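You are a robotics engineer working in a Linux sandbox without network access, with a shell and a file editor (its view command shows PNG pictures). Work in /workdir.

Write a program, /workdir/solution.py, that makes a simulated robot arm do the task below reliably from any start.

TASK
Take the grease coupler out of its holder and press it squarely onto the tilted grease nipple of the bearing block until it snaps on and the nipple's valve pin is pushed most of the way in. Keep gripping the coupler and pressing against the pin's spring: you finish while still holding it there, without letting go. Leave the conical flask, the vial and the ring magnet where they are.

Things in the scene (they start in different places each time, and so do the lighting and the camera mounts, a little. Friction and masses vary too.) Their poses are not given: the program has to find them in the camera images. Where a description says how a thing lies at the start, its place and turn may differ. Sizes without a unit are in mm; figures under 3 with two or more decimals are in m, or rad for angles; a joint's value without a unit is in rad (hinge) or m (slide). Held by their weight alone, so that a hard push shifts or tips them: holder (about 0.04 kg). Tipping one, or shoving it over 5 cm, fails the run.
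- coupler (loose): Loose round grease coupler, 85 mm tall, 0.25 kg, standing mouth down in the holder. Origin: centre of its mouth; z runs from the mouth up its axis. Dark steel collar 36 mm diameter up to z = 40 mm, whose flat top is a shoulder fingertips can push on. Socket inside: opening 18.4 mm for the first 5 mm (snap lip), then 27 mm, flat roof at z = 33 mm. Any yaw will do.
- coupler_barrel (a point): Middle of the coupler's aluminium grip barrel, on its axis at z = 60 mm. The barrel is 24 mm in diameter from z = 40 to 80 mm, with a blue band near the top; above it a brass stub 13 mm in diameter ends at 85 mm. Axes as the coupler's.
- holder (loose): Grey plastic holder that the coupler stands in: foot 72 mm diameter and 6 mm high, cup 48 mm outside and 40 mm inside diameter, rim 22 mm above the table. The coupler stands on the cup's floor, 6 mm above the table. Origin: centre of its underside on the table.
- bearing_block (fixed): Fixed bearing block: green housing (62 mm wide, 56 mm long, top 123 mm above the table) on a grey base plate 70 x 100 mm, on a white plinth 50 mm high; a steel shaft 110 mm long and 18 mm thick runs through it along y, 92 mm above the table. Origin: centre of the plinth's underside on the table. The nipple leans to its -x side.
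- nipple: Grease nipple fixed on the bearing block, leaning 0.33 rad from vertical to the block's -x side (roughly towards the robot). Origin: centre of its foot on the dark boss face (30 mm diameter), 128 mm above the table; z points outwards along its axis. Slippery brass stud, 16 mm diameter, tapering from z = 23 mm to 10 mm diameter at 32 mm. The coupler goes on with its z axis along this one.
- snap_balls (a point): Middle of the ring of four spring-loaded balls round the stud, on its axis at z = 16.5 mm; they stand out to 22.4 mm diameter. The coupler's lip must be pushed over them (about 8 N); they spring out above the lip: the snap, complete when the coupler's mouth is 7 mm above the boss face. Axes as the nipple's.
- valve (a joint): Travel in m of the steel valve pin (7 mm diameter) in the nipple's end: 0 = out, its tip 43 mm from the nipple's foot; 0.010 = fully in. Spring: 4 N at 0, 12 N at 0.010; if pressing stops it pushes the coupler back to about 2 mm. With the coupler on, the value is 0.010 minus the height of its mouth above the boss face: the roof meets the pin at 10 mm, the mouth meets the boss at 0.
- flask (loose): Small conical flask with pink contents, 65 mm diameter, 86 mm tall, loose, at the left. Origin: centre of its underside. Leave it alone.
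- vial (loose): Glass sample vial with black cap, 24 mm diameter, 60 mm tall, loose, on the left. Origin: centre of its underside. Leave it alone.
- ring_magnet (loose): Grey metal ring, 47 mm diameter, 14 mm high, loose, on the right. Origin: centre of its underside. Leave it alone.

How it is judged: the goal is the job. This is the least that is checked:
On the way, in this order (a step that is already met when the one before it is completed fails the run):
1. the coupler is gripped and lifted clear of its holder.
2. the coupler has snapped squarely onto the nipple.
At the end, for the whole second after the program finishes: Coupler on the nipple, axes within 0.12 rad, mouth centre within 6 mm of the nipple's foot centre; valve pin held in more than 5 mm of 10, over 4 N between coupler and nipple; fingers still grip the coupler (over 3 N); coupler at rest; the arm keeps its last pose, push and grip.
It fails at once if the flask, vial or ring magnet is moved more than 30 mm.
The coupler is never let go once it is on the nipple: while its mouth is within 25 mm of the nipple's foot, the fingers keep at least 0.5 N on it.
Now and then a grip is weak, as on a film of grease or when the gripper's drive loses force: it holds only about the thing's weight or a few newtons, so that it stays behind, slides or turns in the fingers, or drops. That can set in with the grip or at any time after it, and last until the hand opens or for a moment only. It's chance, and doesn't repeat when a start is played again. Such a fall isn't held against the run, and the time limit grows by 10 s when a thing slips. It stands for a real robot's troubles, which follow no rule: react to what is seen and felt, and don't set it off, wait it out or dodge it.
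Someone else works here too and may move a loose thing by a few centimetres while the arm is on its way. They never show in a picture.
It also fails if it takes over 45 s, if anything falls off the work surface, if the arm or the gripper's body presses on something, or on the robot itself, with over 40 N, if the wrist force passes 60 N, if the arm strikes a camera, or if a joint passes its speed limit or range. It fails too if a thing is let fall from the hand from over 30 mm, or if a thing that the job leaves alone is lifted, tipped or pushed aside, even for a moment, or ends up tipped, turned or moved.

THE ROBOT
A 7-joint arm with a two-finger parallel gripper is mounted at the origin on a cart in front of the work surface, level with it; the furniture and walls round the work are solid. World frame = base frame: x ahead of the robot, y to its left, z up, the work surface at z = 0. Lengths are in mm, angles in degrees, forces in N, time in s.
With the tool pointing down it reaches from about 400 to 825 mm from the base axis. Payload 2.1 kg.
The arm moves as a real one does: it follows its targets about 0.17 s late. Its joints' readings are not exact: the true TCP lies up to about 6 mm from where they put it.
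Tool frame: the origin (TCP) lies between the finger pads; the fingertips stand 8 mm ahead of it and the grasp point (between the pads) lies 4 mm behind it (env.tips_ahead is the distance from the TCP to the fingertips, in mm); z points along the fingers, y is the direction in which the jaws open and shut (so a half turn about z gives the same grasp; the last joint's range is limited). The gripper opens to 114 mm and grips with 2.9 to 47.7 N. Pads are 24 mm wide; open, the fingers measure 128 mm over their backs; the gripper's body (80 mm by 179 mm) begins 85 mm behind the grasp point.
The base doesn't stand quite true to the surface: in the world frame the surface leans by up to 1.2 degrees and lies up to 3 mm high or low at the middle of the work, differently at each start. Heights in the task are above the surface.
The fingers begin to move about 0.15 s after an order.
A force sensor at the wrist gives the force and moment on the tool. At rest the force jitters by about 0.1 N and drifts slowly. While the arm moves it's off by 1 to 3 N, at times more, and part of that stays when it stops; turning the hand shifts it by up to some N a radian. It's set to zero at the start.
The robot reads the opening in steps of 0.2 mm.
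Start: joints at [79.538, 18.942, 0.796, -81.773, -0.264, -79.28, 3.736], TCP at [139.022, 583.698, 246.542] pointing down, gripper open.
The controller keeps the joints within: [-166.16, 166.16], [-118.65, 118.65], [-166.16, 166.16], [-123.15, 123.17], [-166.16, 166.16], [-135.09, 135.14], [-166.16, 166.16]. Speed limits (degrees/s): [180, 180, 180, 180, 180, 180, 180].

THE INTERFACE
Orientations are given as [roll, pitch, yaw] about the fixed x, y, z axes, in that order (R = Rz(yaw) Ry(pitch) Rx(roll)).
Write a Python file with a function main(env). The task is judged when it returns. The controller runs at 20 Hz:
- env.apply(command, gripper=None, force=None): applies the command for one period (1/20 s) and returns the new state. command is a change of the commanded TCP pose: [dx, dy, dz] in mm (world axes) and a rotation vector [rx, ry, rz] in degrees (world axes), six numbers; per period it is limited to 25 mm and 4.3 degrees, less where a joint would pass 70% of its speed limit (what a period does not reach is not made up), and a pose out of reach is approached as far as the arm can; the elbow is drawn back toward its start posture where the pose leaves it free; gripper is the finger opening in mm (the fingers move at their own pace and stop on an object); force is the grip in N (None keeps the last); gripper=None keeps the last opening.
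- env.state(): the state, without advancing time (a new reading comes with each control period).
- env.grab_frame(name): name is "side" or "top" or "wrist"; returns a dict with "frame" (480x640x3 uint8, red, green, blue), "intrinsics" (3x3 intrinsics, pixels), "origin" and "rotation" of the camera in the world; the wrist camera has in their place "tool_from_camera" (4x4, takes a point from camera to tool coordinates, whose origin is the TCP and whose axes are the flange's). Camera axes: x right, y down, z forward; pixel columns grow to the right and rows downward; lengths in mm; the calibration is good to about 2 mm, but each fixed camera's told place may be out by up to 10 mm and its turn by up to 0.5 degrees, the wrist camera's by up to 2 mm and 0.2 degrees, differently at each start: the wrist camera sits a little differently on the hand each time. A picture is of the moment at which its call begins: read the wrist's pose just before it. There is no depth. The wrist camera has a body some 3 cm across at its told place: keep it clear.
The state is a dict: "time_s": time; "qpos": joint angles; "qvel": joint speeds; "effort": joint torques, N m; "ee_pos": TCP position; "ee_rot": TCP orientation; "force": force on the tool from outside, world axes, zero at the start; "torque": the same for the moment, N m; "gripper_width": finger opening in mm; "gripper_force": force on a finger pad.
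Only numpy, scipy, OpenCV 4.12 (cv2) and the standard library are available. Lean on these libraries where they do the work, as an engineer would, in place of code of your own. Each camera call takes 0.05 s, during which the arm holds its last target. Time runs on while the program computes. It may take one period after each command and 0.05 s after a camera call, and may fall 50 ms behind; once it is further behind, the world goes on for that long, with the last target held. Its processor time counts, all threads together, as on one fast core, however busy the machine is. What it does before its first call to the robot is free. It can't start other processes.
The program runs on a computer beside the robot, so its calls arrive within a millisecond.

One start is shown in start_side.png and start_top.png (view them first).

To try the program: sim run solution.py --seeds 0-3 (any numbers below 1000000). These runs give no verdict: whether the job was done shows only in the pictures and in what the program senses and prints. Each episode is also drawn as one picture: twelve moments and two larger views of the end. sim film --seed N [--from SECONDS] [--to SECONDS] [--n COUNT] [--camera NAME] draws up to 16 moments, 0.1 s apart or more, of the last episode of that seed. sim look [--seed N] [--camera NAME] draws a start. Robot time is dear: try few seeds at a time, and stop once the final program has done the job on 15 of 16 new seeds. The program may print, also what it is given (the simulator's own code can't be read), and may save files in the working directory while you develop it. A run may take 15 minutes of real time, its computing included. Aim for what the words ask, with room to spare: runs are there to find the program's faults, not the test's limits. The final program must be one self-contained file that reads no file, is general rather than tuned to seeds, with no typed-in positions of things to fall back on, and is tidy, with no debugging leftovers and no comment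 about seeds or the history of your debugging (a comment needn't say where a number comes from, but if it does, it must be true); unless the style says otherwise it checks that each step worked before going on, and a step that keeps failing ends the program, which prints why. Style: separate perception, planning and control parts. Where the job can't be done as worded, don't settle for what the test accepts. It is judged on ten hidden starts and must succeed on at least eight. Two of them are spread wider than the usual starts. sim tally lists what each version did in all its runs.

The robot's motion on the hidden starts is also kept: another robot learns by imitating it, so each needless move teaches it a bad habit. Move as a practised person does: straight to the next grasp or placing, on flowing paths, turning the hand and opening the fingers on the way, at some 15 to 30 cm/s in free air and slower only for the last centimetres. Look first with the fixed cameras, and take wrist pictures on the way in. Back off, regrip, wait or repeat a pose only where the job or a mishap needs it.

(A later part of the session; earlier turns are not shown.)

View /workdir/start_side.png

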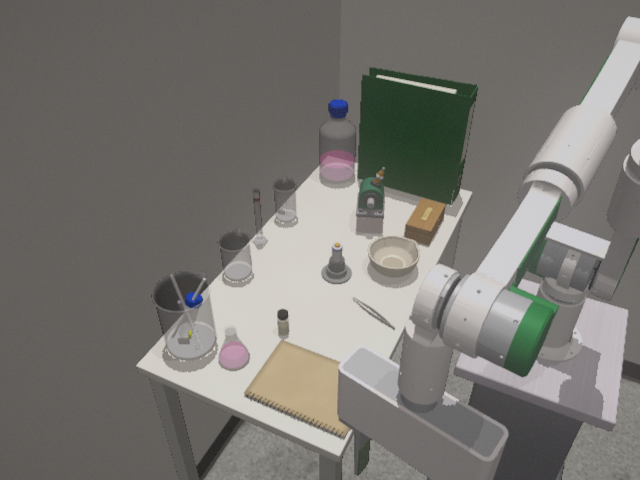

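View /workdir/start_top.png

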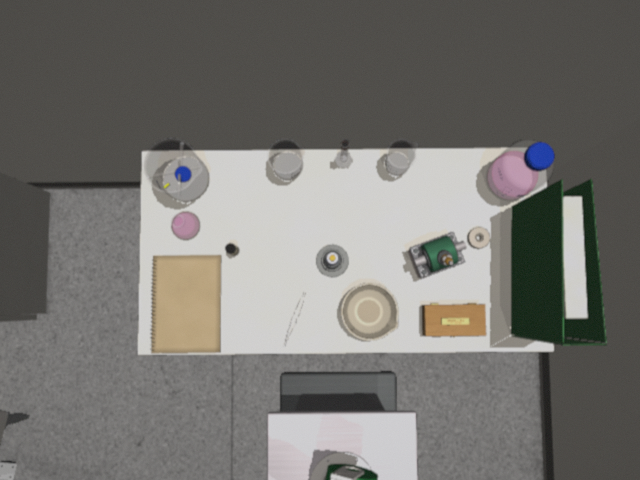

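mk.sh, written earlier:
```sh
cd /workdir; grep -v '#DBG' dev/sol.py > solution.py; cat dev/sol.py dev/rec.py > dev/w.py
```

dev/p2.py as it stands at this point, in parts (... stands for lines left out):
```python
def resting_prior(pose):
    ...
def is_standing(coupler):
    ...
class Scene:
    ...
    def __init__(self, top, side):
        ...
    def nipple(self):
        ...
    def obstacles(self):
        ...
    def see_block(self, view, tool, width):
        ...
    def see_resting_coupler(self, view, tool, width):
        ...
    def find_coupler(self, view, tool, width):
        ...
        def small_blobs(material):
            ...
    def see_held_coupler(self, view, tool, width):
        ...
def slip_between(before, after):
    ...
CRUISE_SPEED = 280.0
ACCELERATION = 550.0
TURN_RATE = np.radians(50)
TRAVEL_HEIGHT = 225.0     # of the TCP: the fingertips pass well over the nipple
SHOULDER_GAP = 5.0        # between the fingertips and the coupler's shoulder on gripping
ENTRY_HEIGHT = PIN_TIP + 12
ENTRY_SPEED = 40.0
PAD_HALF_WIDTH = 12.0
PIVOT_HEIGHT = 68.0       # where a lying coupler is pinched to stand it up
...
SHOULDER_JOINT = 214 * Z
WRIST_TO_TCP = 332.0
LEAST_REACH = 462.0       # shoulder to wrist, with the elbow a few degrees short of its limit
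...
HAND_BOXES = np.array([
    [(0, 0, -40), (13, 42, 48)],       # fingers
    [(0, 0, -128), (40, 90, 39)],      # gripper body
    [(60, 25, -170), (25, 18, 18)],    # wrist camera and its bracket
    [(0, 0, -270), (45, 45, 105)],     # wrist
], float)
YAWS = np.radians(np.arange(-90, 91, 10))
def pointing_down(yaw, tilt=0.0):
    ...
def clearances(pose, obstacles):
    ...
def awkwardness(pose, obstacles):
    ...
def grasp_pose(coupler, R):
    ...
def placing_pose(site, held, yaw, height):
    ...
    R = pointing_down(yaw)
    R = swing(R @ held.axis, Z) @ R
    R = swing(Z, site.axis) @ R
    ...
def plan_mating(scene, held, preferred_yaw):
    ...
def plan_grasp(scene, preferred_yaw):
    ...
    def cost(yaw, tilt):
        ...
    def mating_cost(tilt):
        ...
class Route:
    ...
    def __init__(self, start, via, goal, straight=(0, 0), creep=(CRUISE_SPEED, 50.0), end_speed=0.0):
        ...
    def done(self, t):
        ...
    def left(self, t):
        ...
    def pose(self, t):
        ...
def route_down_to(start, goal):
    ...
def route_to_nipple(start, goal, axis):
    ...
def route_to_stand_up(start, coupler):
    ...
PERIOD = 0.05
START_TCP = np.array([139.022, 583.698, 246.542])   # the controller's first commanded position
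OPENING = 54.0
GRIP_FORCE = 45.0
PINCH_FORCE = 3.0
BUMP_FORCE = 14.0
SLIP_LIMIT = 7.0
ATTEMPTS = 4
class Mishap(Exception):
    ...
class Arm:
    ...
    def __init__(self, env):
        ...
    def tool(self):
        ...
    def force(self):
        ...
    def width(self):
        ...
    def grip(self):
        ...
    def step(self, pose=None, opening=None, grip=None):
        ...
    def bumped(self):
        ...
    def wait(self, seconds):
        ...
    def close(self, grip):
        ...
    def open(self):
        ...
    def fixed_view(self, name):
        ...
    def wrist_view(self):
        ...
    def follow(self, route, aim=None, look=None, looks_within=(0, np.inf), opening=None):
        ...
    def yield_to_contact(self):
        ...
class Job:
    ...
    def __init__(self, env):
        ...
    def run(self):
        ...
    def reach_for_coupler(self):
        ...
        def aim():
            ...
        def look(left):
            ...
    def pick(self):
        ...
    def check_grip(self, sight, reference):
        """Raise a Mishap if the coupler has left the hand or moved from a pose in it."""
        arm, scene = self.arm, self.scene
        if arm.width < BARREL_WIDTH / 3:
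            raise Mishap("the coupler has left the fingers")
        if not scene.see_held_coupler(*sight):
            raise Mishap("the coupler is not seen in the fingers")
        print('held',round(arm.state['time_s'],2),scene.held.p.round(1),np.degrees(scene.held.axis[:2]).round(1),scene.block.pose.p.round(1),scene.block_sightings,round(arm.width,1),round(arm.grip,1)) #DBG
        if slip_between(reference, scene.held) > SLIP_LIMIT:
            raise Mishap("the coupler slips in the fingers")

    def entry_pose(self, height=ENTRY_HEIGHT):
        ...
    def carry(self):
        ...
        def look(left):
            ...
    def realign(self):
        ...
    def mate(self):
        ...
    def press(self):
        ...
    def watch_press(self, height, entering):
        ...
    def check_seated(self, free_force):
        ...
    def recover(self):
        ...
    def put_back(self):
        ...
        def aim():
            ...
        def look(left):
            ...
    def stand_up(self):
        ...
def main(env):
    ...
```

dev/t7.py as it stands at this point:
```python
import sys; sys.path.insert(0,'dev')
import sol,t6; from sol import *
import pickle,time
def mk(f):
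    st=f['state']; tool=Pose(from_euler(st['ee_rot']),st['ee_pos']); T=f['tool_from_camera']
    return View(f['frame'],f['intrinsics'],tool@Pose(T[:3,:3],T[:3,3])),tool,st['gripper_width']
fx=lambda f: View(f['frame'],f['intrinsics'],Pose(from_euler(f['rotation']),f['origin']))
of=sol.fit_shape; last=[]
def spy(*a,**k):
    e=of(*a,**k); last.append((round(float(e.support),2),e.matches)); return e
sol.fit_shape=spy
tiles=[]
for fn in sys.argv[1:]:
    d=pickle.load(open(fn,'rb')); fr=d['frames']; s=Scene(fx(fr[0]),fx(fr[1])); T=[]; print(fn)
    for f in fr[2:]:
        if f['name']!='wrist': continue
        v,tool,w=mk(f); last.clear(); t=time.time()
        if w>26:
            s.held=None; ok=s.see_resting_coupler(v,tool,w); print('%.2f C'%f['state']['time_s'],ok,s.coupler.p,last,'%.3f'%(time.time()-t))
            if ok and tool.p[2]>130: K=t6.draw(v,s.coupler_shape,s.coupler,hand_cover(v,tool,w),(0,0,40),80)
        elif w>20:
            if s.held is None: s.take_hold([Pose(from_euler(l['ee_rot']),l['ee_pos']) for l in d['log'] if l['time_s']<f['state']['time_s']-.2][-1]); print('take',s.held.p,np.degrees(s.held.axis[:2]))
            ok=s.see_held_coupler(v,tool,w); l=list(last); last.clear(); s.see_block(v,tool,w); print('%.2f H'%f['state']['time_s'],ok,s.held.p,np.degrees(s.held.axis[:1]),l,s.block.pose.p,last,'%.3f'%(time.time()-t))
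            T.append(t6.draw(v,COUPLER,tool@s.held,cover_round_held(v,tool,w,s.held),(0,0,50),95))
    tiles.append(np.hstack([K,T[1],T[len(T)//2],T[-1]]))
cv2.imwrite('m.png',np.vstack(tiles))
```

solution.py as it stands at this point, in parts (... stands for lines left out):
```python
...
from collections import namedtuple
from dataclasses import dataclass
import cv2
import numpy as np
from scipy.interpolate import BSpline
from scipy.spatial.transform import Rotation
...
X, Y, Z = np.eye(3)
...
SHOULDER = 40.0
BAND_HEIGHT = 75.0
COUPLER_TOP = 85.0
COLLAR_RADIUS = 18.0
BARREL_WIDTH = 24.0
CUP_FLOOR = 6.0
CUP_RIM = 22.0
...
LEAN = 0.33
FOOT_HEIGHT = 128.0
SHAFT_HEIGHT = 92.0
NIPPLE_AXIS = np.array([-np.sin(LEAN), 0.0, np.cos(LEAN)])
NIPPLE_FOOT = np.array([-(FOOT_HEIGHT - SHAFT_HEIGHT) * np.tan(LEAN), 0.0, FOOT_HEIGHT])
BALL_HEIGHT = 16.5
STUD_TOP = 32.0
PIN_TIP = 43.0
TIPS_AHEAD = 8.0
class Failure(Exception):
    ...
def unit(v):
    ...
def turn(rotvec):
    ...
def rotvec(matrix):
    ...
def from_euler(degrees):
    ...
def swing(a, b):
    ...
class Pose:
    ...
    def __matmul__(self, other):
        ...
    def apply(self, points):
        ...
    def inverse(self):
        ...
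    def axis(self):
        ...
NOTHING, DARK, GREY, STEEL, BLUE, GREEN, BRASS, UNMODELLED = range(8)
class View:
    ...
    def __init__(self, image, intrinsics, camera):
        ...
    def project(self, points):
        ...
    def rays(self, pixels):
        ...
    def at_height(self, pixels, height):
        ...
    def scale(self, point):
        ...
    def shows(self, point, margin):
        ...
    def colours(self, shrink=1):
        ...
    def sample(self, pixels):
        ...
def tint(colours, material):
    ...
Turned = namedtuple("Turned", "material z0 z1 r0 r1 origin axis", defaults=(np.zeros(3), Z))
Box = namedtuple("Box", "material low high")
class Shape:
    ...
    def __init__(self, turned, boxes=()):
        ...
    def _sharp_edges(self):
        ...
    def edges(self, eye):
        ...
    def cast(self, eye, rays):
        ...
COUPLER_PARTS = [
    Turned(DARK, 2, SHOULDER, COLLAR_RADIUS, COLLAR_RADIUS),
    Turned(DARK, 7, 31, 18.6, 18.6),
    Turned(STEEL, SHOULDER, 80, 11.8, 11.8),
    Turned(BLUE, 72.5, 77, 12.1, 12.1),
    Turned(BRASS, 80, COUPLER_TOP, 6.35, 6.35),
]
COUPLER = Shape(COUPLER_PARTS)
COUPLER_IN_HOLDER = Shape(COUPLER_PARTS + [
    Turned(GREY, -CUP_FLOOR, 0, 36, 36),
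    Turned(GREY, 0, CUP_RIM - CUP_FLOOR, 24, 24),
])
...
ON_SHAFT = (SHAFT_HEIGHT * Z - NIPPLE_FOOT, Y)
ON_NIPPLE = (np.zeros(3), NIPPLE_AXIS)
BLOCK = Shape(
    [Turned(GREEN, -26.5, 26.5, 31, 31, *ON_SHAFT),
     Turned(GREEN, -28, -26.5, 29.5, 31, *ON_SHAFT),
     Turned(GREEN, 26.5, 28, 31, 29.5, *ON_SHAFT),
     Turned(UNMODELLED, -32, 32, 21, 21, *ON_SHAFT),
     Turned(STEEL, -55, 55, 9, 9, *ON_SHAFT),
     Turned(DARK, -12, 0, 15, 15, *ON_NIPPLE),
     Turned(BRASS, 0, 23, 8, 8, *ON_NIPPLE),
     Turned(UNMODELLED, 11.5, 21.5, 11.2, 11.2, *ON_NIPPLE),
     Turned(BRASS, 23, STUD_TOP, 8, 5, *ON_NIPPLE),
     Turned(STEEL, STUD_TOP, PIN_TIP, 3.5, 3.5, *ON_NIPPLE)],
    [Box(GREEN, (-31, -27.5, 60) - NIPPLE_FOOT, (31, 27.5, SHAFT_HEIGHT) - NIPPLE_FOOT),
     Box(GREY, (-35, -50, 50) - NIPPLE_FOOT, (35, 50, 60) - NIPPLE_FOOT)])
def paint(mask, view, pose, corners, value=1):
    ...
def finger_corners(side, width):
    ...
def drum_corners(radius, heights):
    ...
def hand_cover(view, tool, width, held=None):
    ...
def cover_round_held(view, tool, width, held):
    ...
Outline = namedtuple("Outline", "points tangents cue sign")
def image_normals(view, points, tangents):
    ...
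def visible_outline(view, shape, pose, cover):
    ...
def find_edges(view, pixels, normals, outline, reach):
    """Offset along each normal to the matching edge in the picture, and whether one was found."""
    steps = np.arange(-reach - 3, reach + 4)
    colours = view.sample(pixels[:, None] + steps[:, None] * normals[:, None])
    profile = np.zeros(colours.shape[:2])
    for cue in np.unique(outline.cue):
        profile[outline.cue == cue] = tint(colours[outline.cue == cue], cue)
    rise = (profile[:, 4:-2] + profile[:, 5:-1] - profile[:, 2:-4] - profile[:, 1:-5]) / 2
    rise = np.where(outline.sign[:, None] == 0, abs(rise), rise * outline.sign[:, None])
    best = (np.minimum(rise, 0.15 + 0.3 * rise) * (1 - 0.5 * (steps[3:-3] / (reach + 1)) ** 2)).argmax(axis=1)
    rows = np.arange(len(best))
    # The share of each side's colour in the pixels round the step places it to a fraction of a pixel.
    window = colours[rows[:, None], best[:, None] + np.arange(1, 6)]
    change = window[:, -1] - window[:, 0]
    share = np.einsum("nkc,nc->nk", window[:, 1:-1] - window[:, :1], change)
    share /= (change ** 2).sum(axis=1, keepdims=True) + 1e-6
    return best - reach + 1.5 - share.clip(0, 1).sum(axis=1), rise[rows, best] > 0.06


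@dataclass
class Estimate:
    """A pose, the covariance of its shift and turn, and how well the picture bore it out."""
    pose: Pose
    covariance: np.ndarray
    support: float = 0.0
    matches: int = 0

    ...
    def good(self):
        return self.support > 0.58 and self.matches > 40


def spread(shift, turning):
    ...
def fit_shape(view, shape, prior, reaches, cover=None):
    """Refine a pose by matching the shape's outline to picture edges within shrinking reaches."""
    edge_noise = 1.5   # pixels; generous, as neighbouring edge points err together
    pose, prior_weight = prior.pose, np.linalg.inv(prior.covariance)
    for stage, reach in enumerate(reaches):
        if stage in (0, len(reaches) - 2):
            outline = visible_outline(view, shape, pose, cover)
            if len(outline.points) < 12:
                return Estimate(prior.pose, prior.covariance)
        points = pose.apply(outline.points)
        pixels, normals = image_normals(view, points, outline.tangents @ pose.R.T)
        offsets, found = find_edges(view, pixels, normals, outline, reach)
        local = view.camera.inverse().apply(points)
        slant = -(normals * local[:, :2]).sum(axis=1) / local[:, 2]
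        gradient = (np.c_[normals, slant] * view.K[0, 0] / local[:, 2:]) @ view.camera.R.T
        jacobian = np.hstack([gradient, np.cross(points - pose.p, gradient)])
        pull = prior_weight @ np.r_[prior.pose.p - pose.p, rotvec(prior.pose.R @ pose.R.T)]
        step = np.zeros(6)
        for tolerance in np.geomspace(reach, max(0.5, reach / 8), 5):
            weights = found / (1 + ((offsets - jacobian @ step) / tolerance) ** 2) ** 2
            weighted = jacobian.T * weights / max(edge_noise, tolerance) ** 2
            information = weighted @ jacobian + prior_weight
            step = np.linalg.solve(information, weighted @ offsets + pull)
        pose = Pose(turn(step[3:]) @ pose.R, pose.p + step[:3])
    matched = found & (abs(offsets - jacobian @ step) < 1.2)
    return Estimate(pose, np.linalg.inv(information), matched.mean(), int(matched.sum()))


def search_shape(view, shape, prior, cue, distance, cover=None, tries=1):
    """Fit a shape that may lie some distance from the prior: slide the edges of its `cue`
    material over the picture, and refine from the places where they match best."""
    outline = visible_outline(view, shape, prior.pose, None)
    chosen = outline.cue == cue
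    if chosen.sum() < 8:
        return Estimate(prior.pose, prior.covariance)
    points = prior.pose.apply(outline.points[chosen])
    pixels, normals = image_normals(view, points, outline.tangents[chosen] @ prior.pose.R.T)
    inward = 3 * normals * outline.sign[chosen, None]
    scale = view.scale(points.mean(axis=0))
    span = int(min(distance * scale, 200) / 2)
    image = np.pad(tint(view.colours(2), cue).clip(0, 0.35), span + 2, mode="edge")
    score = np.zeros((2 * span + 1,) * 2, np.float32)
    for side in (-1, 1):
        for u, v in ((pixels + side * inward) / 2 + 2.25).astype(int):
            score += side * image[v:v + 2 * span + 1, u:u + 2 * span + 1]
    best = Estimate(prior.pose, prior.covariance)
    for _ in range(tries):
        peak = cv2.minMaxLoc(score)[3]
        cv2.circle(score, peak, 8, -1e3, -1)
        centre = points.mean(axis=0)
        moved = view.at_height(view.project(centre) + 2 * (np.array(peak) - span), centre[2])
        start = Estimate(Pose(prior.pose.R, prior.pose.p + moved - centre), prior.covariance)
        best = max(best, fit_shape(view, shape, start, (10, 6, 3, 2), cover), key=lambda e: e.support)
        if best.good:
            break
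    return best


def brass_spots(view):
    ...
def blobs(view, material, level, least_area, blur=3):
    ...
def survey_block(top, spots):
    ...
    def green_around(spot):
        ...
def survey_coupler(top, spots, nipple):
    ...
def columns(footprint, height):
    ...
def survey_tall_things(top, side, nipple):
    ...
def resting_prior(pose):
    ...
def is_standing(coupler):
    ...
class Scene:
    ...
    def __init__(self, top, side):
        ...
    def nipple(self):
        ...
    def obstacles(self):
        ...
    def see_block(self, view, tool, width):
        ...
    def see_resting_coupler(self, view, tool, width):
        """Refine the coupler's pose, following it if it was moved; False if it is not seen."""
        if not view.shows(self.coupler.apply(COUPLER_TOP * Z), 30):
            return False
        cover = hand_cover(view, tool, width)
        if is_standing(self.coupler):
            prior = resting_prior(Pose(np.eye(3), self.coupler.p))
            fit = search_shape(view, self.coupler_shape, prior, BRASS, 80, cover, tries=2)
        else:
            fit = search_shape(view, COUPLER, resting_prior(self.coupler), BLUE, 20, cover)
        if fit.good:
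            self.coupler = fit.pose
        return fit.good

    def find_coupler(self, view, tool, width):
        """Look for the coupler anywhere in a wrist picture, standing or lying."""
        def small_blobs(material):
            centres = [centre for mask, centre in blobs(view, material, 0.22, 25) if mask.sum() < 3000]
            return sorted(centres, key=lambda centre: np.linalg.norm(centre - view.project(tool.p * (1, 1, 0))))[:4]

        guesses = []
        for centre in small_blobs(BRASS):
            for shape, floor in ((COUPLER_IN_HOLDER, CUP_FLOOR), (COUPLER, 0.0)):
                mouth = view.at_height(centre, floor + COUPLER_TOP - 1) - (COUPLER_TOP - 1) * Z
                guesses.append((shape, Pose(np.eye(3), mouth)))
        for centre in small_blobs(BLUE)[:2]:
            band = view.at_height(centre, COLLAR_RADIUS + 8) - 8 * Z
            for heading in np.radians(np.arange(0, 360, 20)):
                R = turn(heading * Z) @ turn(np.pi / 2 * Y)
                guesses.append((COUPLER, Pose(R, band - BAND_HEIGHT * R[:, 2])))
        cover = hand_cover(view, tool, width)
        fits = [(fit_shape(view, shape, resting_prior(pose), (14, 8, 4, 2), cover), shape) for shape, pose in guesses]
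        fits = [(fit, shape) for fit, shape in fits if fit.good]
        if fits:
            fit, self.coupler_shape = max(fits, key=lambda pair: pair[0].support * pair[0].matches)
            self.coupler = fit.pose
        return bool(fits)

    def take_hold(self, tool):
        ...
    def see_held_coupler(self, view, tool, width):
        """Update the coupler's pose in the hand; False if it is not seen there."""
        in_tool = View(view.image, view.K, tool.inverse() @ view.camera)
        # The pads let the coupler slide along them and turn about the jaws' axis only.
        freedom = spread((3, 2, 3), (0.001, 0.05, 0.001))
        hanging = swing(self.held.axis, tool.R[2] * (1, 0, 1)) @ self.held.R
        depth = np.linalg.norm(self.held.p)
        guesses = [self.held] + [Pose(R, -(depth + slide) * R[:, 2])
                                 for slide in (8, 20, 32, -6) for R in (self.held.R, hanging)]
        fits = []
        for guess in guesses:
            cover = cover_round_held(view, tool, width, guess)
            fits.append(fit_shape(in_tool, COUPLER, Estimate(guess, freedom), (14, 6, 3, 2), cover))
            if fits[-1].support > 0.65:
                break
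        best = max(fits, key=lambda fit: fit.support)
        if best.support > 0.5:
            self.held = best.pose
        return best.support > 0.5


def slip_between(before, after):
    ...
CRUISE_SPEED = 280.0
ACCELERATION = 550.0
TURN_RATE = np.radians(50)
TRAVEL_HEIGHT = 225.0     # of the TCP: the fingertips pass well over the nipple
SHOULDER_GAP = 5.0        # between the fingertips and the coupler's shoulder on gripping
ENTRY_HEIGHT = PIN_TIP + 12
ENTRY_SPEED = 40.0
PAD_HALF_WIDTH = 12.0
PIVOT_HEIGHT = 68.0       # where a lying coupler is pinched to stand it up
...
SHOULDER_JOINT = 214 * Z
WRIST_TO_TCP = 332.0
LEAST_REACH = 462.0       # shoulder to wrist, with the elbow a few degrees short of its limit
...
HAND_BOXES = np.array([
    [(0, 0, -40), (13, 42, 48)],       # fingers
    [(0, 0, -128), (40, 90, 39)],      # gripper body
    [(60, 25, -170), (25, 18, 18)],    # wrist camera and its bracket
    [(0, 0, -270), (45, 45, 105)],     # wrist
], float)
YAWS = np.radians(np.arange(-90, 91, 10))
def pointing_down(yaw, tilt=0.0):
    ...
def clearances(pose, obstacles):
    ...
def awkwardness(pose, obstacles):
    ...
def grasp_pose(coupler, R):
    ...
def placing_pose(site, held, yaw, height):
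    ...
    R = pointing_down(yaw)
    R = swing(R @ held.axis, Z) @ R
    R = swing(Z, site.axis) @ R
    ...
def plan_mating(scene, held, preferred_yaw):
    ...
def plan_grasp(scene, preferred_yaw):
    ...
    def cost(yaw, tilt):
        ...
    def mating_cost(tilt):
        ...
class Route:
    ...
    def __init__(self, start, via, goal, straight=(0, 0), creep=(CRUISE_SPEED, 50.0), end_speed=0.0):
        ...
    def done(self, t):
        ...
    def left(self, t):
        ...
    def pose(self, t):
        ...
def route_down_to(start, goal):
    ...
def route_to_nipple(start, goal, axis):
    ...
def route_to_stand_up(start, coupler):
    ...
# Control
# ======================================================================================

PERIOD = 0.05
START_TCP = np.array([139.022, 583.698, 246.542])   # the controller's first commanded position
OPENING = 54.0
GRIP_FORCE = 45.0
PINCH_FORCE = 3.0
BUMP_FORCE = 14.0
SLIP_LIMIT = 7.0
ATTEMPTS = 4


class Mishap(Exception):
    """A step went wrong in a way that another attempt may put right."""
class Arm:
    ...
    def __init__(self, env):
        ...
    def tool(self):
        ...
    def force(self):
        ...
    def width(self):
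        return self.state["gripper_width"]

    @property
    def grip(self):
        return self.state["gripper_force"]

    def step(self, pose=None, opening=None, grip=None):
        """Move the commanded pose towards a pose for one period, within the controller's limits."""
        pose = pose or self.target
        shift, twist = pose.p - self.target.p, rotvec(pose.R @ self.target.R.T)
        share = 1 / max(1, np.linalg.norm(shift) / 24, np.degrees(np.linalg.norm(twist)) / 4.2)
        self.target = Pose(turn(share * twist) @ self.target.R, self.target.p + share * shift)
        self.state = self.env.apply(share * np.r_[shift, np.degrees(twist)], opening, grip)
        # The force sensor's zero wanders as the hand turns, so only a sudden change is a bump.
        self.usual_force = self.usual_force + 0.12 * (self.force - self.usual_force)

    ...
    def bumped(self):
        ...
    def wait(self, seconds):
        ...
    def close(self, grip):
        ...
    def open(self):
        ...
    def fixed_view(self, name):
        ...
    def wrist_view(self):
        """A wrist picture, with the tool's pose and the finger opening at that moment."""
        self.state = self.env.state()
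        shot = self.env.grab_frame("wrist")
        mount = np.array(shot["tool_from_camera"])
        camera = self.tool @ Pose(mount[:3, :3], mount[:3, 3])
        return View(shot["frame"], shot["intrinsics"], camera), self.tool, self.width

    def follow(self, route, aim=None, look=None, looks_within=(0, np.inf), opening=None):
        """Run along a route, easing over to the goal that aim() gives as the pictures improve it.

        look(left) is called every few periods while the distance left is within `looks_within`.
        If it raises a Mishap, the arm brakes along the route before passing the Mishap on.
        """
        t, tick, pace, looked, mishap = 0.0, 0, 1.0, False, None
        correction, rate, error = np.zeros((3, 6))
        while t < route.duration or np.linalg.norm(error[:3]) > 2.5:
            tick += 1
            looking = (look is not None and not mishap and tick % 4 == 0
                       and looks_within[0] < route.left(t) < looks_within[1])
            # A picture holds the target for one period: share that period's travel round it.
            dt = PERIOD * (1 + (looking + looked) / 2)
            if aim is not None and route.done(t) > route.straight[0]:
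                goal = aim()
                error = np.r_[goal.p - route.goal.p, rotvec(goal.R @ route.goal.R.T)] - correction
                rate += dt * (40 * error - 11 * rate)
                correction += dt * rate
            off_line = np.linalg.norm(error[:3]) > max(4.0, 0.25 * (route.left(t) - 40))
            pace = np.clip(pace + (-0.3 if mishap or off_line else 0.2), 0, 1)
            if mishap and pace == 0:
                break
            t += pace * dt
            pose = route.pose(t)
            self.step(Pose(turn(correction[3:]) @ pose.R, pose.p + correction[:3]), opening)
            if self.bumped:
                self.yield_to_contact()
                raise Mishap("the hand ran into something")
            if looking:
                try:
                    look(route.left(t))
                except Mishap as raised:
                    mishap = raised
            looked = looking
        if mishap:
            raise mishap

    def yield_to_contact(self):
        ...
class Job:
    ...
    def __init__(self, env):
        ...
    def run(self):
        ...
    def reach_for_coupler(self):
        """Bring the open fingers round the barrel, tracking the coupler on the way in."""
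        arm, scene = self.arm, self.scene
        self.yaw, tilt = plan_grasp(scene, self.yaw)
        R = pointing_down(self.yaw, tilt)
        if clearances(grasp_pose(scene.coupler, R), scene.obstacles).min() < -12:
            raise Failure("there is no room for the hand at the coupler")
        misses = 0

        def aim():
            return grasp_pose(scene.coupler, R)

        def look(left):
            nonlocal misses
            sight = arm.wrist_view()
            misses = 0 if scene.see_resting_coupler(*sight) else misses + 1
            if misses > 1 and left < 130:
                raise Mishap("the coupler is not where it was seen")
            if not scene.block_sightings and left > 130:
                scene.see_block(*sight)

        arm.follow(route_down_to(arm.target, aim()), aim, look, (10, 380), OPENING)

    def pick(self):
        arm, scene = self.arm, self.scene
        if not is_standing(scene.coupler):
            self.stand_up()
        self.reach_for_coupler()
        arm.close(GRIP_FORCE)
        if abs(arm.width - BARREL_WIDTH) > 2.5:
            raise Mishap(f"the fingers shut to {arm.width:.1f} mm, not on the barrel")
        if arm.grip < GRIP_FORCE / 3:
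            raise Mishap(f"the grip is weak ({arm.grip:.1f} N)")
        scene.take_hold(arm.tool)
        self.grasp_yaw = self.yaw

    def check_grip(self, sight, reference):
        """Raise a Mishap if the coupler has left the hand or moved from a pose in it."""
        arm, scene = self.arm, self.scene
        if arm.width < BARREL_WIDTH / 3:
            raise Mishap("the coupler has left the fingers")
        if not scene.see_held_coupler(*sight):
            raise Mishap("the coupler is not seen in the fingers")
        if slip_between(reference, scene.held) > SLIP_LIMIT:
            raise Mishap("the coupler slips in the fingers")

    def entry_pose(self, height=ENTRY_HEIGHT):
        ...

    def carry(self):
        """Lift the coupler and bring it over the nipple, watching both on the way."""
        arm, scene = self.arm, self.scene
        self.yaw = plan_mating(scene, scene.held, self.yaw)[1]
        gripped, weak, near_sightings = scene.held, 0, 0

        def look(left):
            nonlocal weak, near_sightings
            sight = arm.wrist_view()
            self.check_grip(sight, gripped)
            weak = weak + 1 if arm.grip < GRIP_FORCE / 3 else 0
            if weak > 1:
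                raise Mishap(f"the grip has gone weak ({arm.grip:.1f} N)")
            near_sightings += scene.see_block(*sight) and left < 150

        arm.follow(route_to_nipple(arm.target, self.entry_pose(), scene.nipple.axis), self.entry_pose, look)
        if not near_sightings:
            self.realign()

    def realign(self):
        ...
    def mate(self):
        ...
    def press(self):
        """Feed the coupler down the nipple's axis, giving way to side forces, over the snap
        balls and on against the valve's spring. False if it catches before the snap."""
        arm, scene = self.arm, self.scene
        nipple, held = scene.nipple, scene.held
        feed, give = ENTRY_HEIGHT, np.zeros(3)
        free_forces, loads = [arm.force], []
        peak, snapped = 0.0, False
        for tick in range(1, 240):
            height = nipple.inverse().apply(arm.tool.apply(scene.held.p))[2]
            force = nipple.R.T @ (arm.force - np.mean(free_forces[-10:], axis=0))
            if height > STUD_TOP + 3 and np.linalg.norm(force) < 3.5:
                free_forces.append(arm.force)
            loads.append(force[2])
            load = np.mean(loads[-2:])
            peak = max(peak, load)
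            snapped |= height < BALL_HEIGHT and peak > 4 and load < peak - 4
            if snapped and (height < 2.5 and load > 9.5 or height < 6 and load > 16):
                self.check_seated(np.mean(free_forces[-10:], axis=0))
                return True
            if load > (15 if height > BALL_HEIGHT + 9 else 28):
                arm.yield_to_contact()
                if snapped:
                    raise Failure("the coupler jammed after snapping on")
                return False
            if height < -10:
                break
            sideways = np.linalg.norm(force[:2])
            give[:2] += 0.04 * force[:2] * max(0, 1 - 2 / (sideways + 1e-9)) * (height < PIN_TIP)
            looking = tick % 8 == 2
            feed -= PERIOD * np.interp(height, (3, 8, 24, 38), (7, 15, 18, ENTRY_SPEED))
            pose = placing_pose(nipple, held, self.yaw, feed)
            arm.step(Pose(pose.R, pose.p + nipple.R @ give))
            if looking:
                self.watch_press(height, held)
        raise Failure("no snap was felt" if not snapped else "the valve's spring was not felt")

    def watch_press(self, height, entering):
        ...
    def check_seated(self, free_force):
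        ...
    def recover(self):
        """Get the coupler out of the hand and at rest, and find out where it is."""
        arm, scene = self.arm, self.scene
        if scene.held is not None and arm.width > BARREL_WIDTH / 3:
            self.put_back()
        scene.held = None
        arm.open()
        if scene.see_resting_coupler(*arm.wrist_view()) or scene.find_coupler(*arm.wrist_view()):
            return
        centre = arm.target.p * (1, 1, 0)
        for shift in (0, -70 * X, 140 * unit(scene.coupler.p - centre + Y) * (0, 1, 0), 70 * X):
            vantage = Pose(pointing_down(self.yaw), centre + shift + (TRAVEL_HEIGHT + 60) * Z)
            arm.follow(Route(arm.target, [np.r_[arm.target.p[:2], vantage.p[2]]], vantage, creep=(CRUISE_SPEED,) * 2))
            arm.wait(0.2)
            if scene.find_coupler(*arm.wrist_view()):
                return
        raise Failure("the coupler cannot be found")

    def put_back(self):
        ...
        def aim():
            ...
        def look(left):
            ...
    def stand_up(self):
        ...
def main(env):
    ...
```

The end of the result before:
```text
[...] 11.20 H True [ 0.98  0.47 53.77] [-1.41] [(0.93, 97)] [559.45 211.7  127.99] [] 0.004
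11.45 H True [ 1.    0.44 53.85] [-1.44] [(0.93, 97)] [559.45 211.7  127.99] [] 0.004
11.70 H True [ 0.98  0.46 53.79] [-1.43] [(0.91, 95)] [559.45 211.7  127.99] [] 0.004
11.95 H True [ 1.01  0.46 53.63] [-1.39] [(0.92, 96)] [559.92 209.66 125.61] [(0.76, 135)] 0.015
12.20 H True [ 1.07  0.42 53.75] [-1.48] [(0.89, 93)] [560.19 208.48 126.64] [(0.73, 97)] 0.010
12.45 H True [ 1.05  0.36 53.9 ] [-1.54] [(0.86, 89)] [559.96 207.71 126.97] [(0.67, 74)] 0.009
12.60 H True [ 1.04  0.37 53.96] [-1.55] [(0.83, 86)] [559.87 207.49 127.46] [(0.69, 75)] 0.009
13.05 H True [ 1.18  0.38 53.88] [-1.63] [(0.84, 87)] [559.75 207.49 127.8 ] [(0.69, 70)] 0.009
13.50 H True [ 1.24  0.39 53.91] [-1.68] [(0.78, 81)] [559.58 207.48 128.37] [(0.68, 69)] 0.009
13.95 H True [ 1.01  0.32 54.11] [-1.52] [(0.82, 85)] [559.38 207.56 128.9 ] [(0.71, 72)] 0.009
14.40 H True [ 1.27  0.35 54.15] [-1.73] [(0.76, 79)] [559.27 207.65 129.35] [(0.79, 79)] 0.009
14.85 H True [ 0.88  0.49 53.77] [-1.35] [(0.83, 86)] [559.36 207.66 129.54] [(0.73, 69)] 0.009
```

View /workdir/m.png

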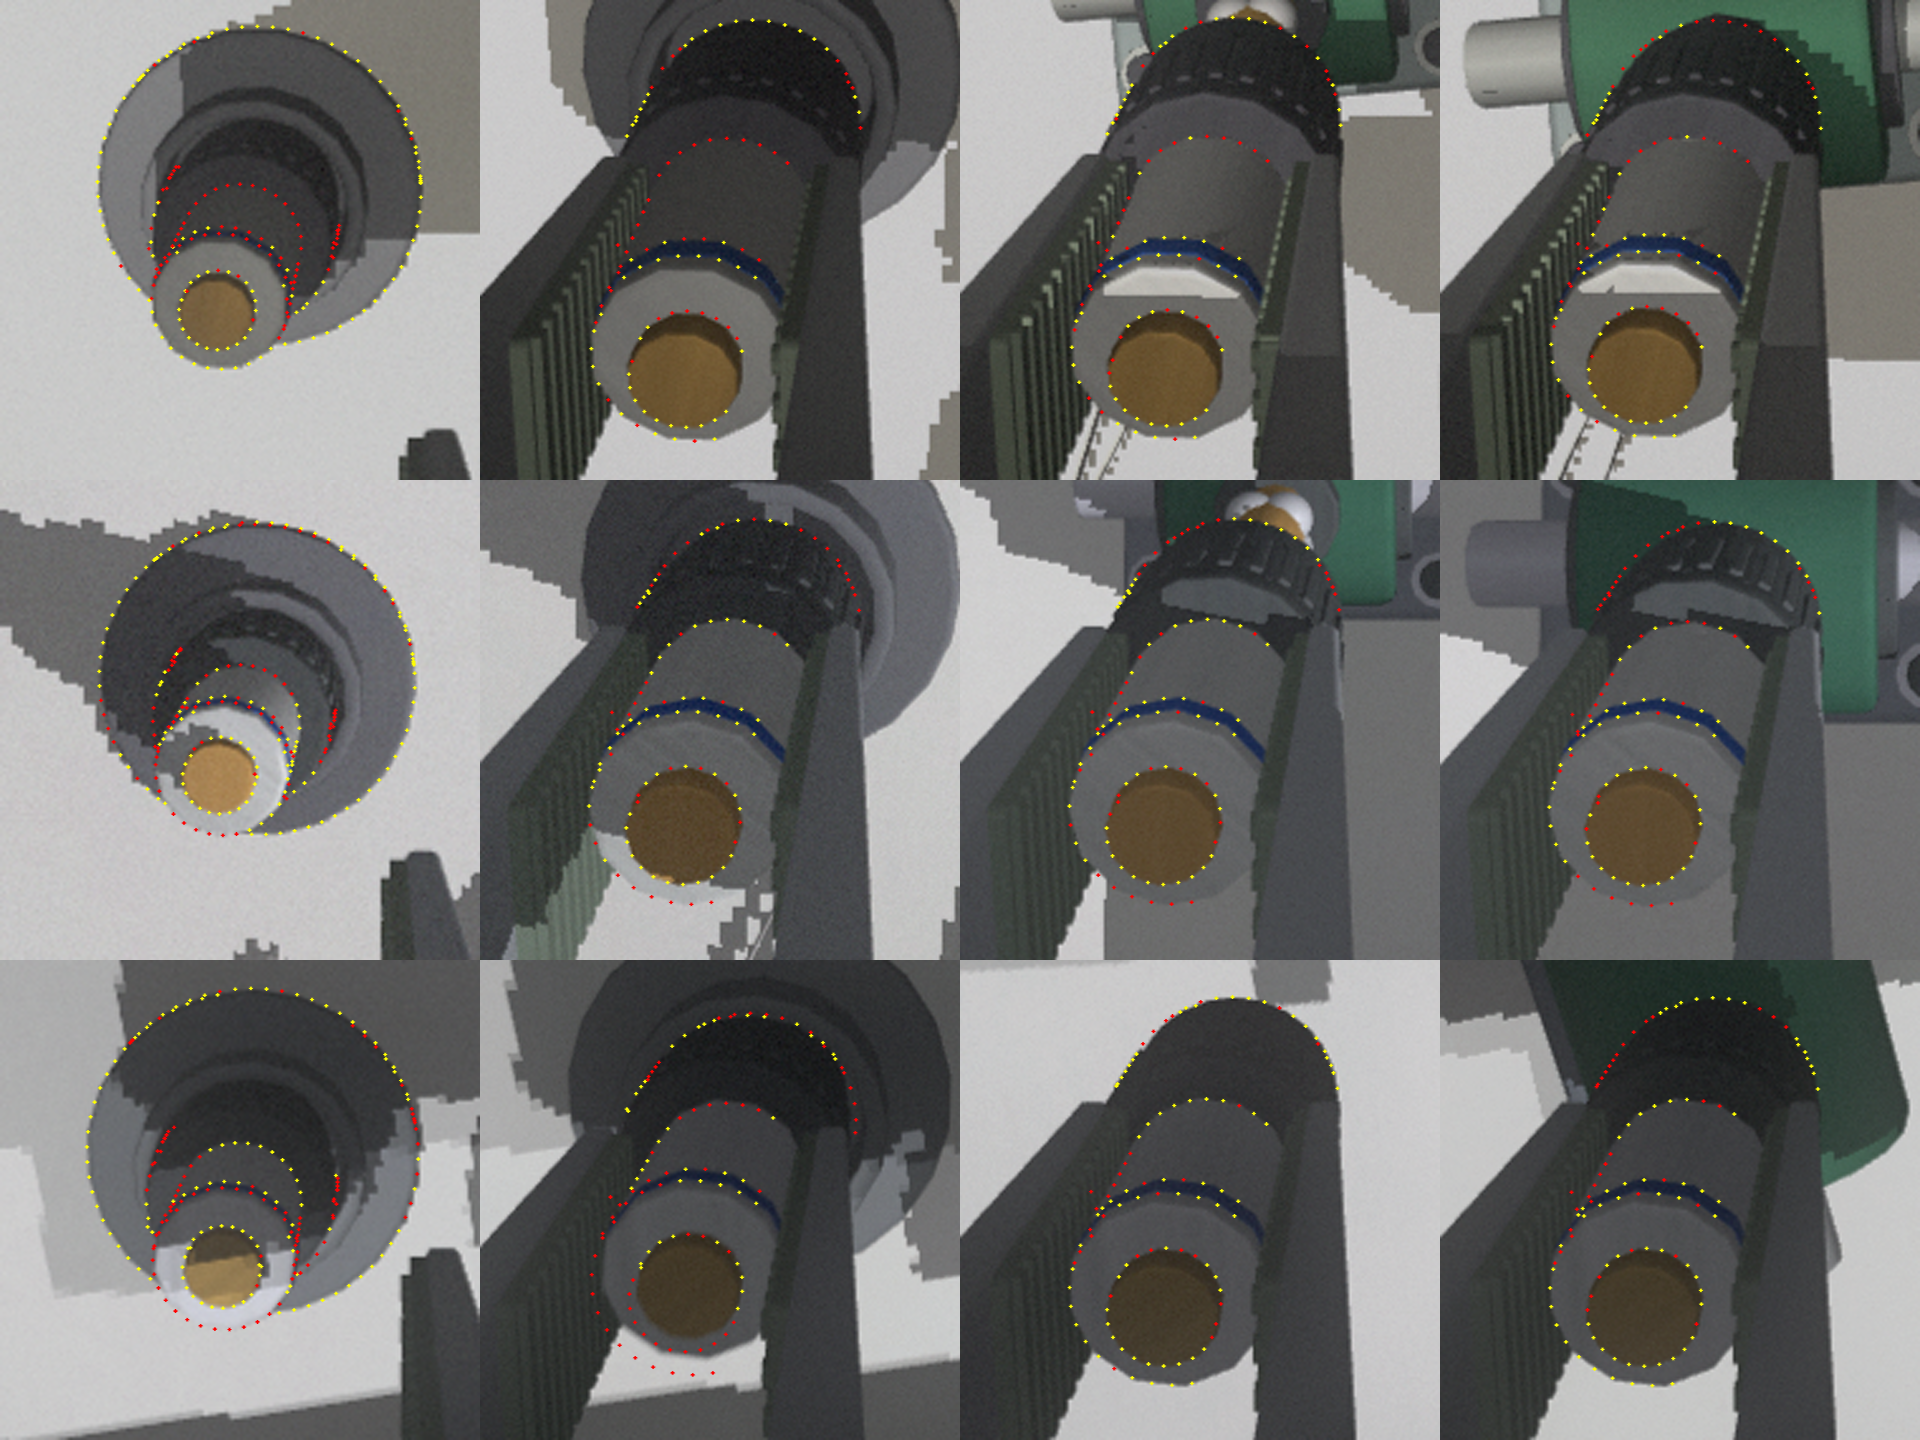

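```bash
cd /workdir; python3 - <<'E'
s=open('dev/sol.py').read()
def rep(a,b):
    global s
    assert s.count(a)==1,(a,s.count(a)); s=s.replace(a,b)
rep('''    support: float = 0.0
    matches: int = 0
''','''    support: float = 0.0          # share of the visible edges that were matched
    colour_support: float = 0.0   # the same for the coloured parts, which shadows do not confuse
    matches: int = 0

    @property
    def score(self):
        return (self.support + self.colour_support) / 2
''')
rep("return self.support > 0.58 and self.matches > 40","return self.support > 0.5 and self.score > 0.62 and self.matches > 40")
rep("    return Estimate(pose, np.linalg.inv(information), matched.mean(), int(matched.sum()))","""    coloured = outline.cue > STEEL
    return Estimate(pose, np.linalg.inv(information), matched.mean(),
                    matched[coloured].sum() / max(coloured.sum(), 1), int(matched.sum()))""")
rep("key=lambda e: e.support)","key=lambda fit: fit.score)")
rep("if fits[-1].support > 0.65:","if fits[-1].colour_support > 0.85:")
rep("""        best = max(fits, key=lambda fit: fit.support)
        self.dbg = (len(fits), round(float(best.support), 2), best.matches) #DBG
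        if best.support > 0.5:
            self.held = best.pose
        return best.support > 0.5
""","""        best = max(fits, key=lambda fit: fit.score)
        self.dbg = (len(fits), round(float(best.score), 2), best.matches) #DBG
        if best.good:
            self.held = best.pose
        return best.good
""")
rep("freedom = spread((3, 2, 3), (0.001, 0.05, 0.001))","freedom = spread((3, 1, 4), (0.001, 0.05, 0.001))")
rep("def follow(self, route, aim=None, look=None, looks_within=(0, np.inf), opening=None):","def follow(self, route, aim=None, look=None, feel=None, looks_within=(0, np.inf), opening=None):")
rep('''        look(left) is called every few periods while the distance left is within `looks_within`.
        If it raises a Mishap, the arm brakes along the route before passing the Mishap on.
''','''        feel(done) is called every period with the distance done, look(left) every few periods
        while the distance left is within `looks_within`. If either raises a Mishap, the arm
        brakes along the route before passing the Mishap on.
''')
rep('''            if looking:
                try:
                    look(route.left(t))
                except Mishap as raised:
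                    mishap = raised
''','''            try:
                if feel is not None and not mishap:
                    feel(route.done(t))
                if looking:
                    look(route.left(t))
            except Mishap as raised:
                mishap = raised
''')
rep("aim, look, (10, 380), OPENING)","aim, look, looks_within=(10, 330), opening=OPENING)")
rep("if arm.grip < GRIP_FORCE / 3:\n            raise Mishap(f\"the grip is weak","if arm.grip < WEAK_GRIP:\n            raise Mishap(f\"the grip is weak")
rep("PINCH_FORCE = 3.0\n","WEAK_GRIP = 0.6 * GRIP_FORCE\nPINCH_FORCE = 3.0\n")
rep('''    def check_grip(self, sight, reference):
        """Raise a Mishap if the coupler has left the hand or moved from a pose in it."""
        arm, scene = self.arm, self.scene
        if arm.width < BARREL_WIDTH / 3:
            raise Mishap("the coupler has left the fingers")
''','''    def check_holding(self, *_):
        if not self.arm.holding:
            raise Mishap("the coupler has left the fingers")

    def check_grip(self, sight, reference):
        """Raise a Mishap if the coupler has left the hand or moved from a pose in it."""
        arm, scene = self.arm, self.scene
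        self.check_holding()
''')
rep("scene.block_sightings,round(arm.width,1)","scene.block_sightings,scene.dbg,round(arm.width,1)")
rep('''    def step(self, pose=None''','''    @property
    def holding(self):
        return self.width > BARREL_WIDTH - 3

    def step(self, pose=None''')
rep('''        def look(left):
            nonlocal weak, near_sightings
            sight = arm.wrist_view()
            self.check_grip(sight, gripped)
            weak = weak + 1 if arm.grip < GRIP_FORCE / 3 else 0
            if weak > 1:
                raise Mishap(f"the grip has gone weak ({arm.grip:.1f} N)")
            near_sightings += scene.see_block(*sight) and left < 150

        arm.follow(route_to_nipple(arm.target, self.entry_pose(), scene.nipple.axis), self.entry_pose, look)
''','''        def feel(done):
            nonlocal weak
            self.check_holding()
            weak = weak + 1 if arm.grip < WEAK_GRIP else 0
            if weak > (1 if done < 80 else 6):   # just over the holder, a new grip costs little
                raise Mishap(f"the grip has gone weak ({arm.grip:.1f} N)")

        def look(left):
            nonlocal near_sightings
            sight = arm.wrist_view()
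            self.check_grip(sight, gripped)
            near_sightings += scene.see_block(*sight) and left < 150

        arm.follow(route_to_nipple(arm.target, self.entry_pose(), scene.nipple.axis), self.entry_pose, look, feel)
''')
rep("if scene.held is not None and arm.width > BARREL_WIDTH / 3:","if scene.held is not None and arm.holding:")
rep('''        def look(left):
            if arm.width < BARREL_WIDTH / 3:
                raise Mishap("the coupler has left the fingers")
            scene.see_held_coupler(*arm.wrist_view())

        look(None)
        arm.follow(route_down_to(arm.target, aim()), aim, look)
        arm.wait(0.15)
''','''        def look(*_):
            scene.see_held_coupler(*arm.wrist_view())

        look()
        try:
            arm.follow(route_down_to(arm.target, aim()), aim, look, self.check_holding)
        except Mishap:
            if arm.holding and arm.tool.apply(scene.held.p)[2] > scene.coupler.p[2] + 12:
                raise
        arm.wait(0.15)
''')
rep("if height < -10:","if height < -15:")
rep("height > BALL_HEIGHT + 9","height > BALL_HEIGHT + 11")
rep("            self.coupler = fit.pose\n        return bool(fits)","            self.coupler = fit.pose\n            print('found',len(guesses),fit.pose.p.round(1),fit.pose.axis.round(2),fit.score,fit.matches) #DBG\n        return bool(fits)")
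rep("pair[0].support * pair[0].matches","pair[0].score * pair[0].matches")
open('dev/sol.py','w').write(s)
E
sh dev/mk.sh; sed -i 's/round(float(e.support),2),e.matches/round(float(e.support),2),round(float(e.colour_support),2),e.matches/' dev/t7.py; OMP_NUM_THREADS=1 python3 dev/t7.py data/r_649ed756.pkl data/r_4157631a.pkl data/r_6cad1e09.pkl | awk 'NR%2==0||/^6.45/'
cat > dev/inj.py <<'E'

_apply=_Rec.apply
def _inject(s,c,g=None,f=None):
    st=s.e.state(); s.n=getattr(s,'n',0); s.h=getattr(s,'h',0)
    if st['gripper_force']>30: s.h+=1
    if s.n<4 and (s.n or s.h>=DROP_AT): s.n+=1; g=34.0 if s.n<4 else 0.0
    return _apply(s,c,g,f)
_Rec.apply=_inject
E
(cat dev/w.py; echo DROP_AT=27; cat dev/inj.py) > dev/wi.py; sim run dev/wi.py --seeds 2,4 | grep -v '    press '
```

```text
2.70 C False [ 546.63 -111.6     6.01] [] 0.000
3.20 C True [ 534.67 -125.72    4.97] [(0.72, 0.78, 154)] 0.015
3.70 C True [ 535.82 -124.3     6.25] [(0.68, 0.75, 143)] 0.015
4.20 C True [ 535.67 -123.99    6.17] [(0.76, 0.84, 149)] 0.009
5.25 H True [ 4.72  0.27 53.3 ] [-5.77] [(0.74, 0.93, 75)] [472.17  51.61 128.  ] [] 0.006
5.75 H True [ 5.16  0.29 53.48] [-6.16] [(0.77, 0.93, 77)] [472.17  51.61 128.  ] [] 0.005
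6.25 H True [ 5.19  0.34 53.19] [-6.07] [(0.83, 0.9, 83)] [472.17  51.61 128.  ] [] 0.006
6.75 H True [ 5.19  0.4  53.04] [-6.06] [(0.78, 0.88, 78)] [464.27  39.82 126.5 ] [(0.83, 0.93, 119)] 0.011
7.25 H True [ 5.15  0.35 53.29] [-6.15] [(0.81, 0.95, 81)] [463.88  39.58 125.99] [(0.83, 0.86, 97)] 0.011
7.90 H True [ 5.07  0.35 53.33] [-6.11] [(0.77, 0.95, 77)] [464.    39.71 125.68] [(0.86, 0.96, 96)] 0.010
8.80 H True [ 5.01  0.44 53.14] [-5.93] [(0.79, 0.93, 79)] [464.15  39.95 125.22] [(0.84, 0.88, 87)] 0.010
9.70 H True [ 4.61  0.33 53.36] [-5.61] [(0.8, 0.95, 81)] [464.22  39.95 125.06] [(0.79, 0.87, 79)] 0.009
10.60 H True [ 4.58  0.33 53.24] [-5.46] [(0.76, 0.98, 77)] [464.27  40.09 124.82] [(0.77, 0.87, 75)] 0.009
data/r_4157631a.pkl
2.23 C True [471.78  75.81   2.7 ] [(0.7, 0.89, 146)] 0.008
2.73 C True [472.06  77.61   1.97] [(0.78, 0.84, 187)] 0.009
3.23 C True [472.38  78.23   2.9 ] [(0.78, 0.95, 160)] 0.008
take [ 1.07  0.81 52.31] [-0.99 -0.  ]
4.78 H True [ 0.14 -0.17 53.65] [-0.85] [(0.79, 0.95, 83)] [ 578.96 -146.52  127.99] [] 0.005
5.28 H True [ 0.14 -0.12 53.76] [-0.89] [(0.85, 0.95, 89)] [ 578.96 -146.52  127.99] [] 0.005
5.78 H True [ 0.3   0.04 53.1 ] [-0.82] [(0.87, 0.93, 91)] [ 576.64 -141.83  129.  ] [(0.78, 0.91, 139)] 0.017
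6.28 H True [ 0.15 -0.02 53.6 ] [-0.85] [(0.83, 0.93, 87)] [ 577.03 -140.2   130.25] [(0.9, 0.95, 127)] 0.011
6.78 H True [ 0.41 -0.17 53.99] [-1.17] [(0.76, 0.95, 81)] [ 577.29 -140.05  130.55] [(0.86, 0.95, 92)] 0.010
7.67 H True [ 0.22 -0.13 53.85] [-1.] [(0.72, 0.95, 76)] [ 577.49 -140.04  130.57] [(0.84, 0.93, 75)] 0.010
8.57 H True [-0.45 -0.12 53.8 ] [-0.28] [(0.7, 0.96, 73)] [ 577.49 -140.    130.51] [(0.88, 0.93, 77)] 0.010
9.47 H True [ 0.24 -0.17 53.95] [-0.88] [(0.72, 0.95, 76)] [ 577.53 -140.04  130.49] [(0.87, 0.93, 72)] 0.010
data/r_6cad1e09.pkl
3.60 C False [ 515.14 -293.43    5.99] [] 0.000
4.10 C False [ 515.14 -293.43    5.99] [(0.56, 0.48, 111), (0.06, 0.0, 14)] 0.016
4.60 C True [ 514.85 -298.36   -2.1 ] [(0.76, 0.93, 153)] 0.010
5.10 C True [ 514.79 -298.61   -2.03] [(0.85, 0.94, 162)] 0.009
6.20 H True [ 0.45  0.51 53.69] [-1.3] [(0.88, 1.0, 91)] [559.45 211.7  127.99] [] 0.006
6.45 H True [ 1.    0.62 67.03] [-1.3] [(0.65, 0.71, 69), (0.83, 0.98, 92)] [559.45 211.7  127.99] [] 0.009
7.45 C True [ 514.35 -298.01   -1.54] [(0.67, 0.74, 149)] 0.009
7.95 C True [ 514.35 -298.25   -2.63] [(0.7, 0.75, 151)] 0.008
8.45 C True [ 514.27 -298.5    -2.63] [(0.76, 0.89, 146)] 0.008
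9.45 H True [ 0.9   0.53 53.83] [-1.35] [(0.81, 0.98, 84)] [559.45 211.7  127.99] [] 0.007
9.95 H True [ 1.    0.49 53.8 ] [-1.39] [(0.89, 0.98, 92)] [559.45 211.7  127.99] [] 0.004
10.45 H True [ 1.1   0.52 53.74] [-1.48] [(0.92, 1.0, 95)] [559.45 211.7  127.99] [] 0.004
10.95 H True [ 1.03  0.5  53.8 ] [-1.43] [(0.94, 1.0, 98)] [559.45 211.7  127.99] [] 0.004
11.45 H True [ 1.    0.44 53.83] [-1.43] [(0.93, 0.98, 97)] [559.45 211.7  127.99] [] 0.004
11.95 H True [ 1.02  0.46 53.59] [-1.38] [(0.92, 0.98, 96)] [559.92 209.66 125.61] [(0.76, 0.75, 135)] 0.015
12.45 H True [ 1.05  0.36 53.91] [-1.54] [(0.86, 0.98, 89)] [559.96 207.71 126.96] [(0.67, 0.89, 74)] 0.010
13.05 H True [ 1.18  0.38 53.88] [-1.63] [(0.84, 0.98, 87)] [559.74 207.49 127.8 ] [(0.69, 0.96, 70)] 0.010
13.95 H True [ 1.01  0.33 54.1 ] [-1.51] [(0.81, 0.98, 84)] [559.38 207.56 128.91] [(0.71, 0.98, 72)] 0.009
14.85 H True [ 0.87  0.48 53.83] [-1.36] [(0.83, 0.98, 86)] [559.36 207.67 129.53] [(0.73, 0.96, 69)] 0.010
seed 2: ran (13.52 s, 0.12 s of it while the program computed)
  peaks (forces smoothed over 0.04 s; joint_speed as a share of its limit): {'wrist_N': 59.34, 'joint_speed': 0.54}
  printed:
    pick 3.16 0 [ 474.4 -202.8    2.9]
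    pick 3.41 0 [ 4.747e+02 -2.030e+02  1.000e-01]
    pick 3.66 0 [ 475.8 -201.9   -0.7]
    pick 3.91 0 [ 476.2 -200.8   -1.6]
    pick 4.16 0 [ 476.2 -200.3   -2. ]
    pick 4.41 0 [ 476.1 -200.1   -2.2]
    grip 0.0 [ 1.3  0.3 52.9] 23.256 51.08523324586713
    held 5.51 [ 0.4  0.1 54. ] [-0.9 -0. ] [597.9 186.6 128. ] 0 (1, 0.89, 92) 23.3 50.3
    held 5.76 [ 0.2  0.2 53.8] [-0.6 -0. ] [597.9 186.6 128. ] 0 (1, 0.91, 94) 23.3 50.3
    held 6.01 [ 0.3  0.2 53.7] [-0.6  0. ] [597.9 186.6 128. ] 0 (1, 0.94, 99) 23.3 50.3
    held 6.26 [ 0.4  0.2 53.5] [-0.7  0. ] [597.9 186.6 128. ] 0 (1, 0.94, 97) 23.3 50.3
    held 6.51 [ 0.3  0.2 53.6] [-0.6  0. ] [597.9 186.6 128. ] 0 (1, 0.91, 92) 23.3 50.3
    held 6.76 [ 0.4  0.3 53.3] [-0.5  0. ] [597.9 186.6 128. ] 0 (1, 0.9, 93) 23.3 50.3
    held 7.01 [ 0.3  0.3 53.5] [-0.6  0. ] [597.9 186.6 128. ] 0 (1, 0.92, 93) 23.3 50.3
    7.5 s: the coupler is not seen in the fingers
    found 24 [565.2  65.3  14.4] [ 0.82  0.57 -0.08] 0.7210915818686401 93
    pick 8.37 0 [565.3  65.8  12. ]
    pick 8.62 0 [565.8  66.2  11. ]
    pick 8.87 0 [565.4  67.2  11.2]
    pick 9.12 0 [565.1  68.4  12.1]
    pick 9.37 0 [565.   69.2  13.9]
    pick 9.62 0 [565.1  69.6  16.2]
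    10.1 s: the hand ran into something
    pick 10.42 0 [565.   68.9  20.1]
    pick 10.67 0 [565.1  68.6  22.4]
    11.2 s: the hand ran into something
    pick 11.47 0 [564.8  68.3  25.1]
    pick 11.72 0 [565.1  68.   26.3]
    12.2 s: the hand ran into something
    Stopped: no success in 4 attempts
    data/r_834d1514.pkl
seed 4: ran (14.1 s, 0.05 s of it while the program computed)
  peaks (forces smoothed over 0.04 s; joint_speed as a share of its limit): {'wrist_N': 10.63, 'joint_speed': 0.31}
  printed:
    pick 2.95 0 [ 505.8 -157.6    3.7]
    pick 3.2 0 [ 506.1 -156.1    4.4]
    pick 3.45 0 [ 506.7 -155.2    5.1]
    pick 3.7 0 [ 507.  -154.9    5.3]
    pick 3.95 0 [ 507.  -154.7    4.8]
    pick 4.2 0 [ 507.  -154.6    4.7]
    grip 0.0 [-0.4  0.3 53.7] 23.256 48.18226520321332
    held 5.3 [-1.  -0.  54.7] [0.5 0. ] [576.   47.2 127.9] 1 (1, 0.92, 90) 23.3 47.2
    held 5.55 [-0.9 -0.  54.9] [ 0.3 -0. ] [576.   47.2 127.9] 1 (1, 0.89, 92) 23.3 47.1
    held 5.8 [-0.8 -0.1 55.1] [ 0.3 -0. ] [576.   47.2 127.9] 1 (1, 0.92, 96) 23.3 47.1
    held 6.05 [-0.8 -0.  55. ] [ 0.3 -0. ] [576.   47.2 127.9] 1 (1, 0.85, 84) 23.3 47.1
    held 6.3 [-0.8  0.  54.5] [ 0.4 -0. ] [576.   47.2 127.9] 1 (1, 0.88, 87) 23.3 47.2
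    held 6.55 [-0.9  0.  54.5] [ 0.4 -0. ] [576.   47.2 127.9] 1 (1, 0.88, 86) 23.3 47.2
    held 6.8 [-0.9 -0.1 55. ] [ 0.3 -0. ] [576.7  47.2 127.7] 2 (1, 0.89, 87) 23.3 47.2
    7.2 s: the coupler is not seen in the fingers
    Stopped: the coupler cannot be found
    data/r_1acdaff9.pkl
seed 2 drawn, picture: /workdir/pics/film_11_2.png
seed 4 drawn, picture: /workdir/pics/film_11_4.png
2 run
```

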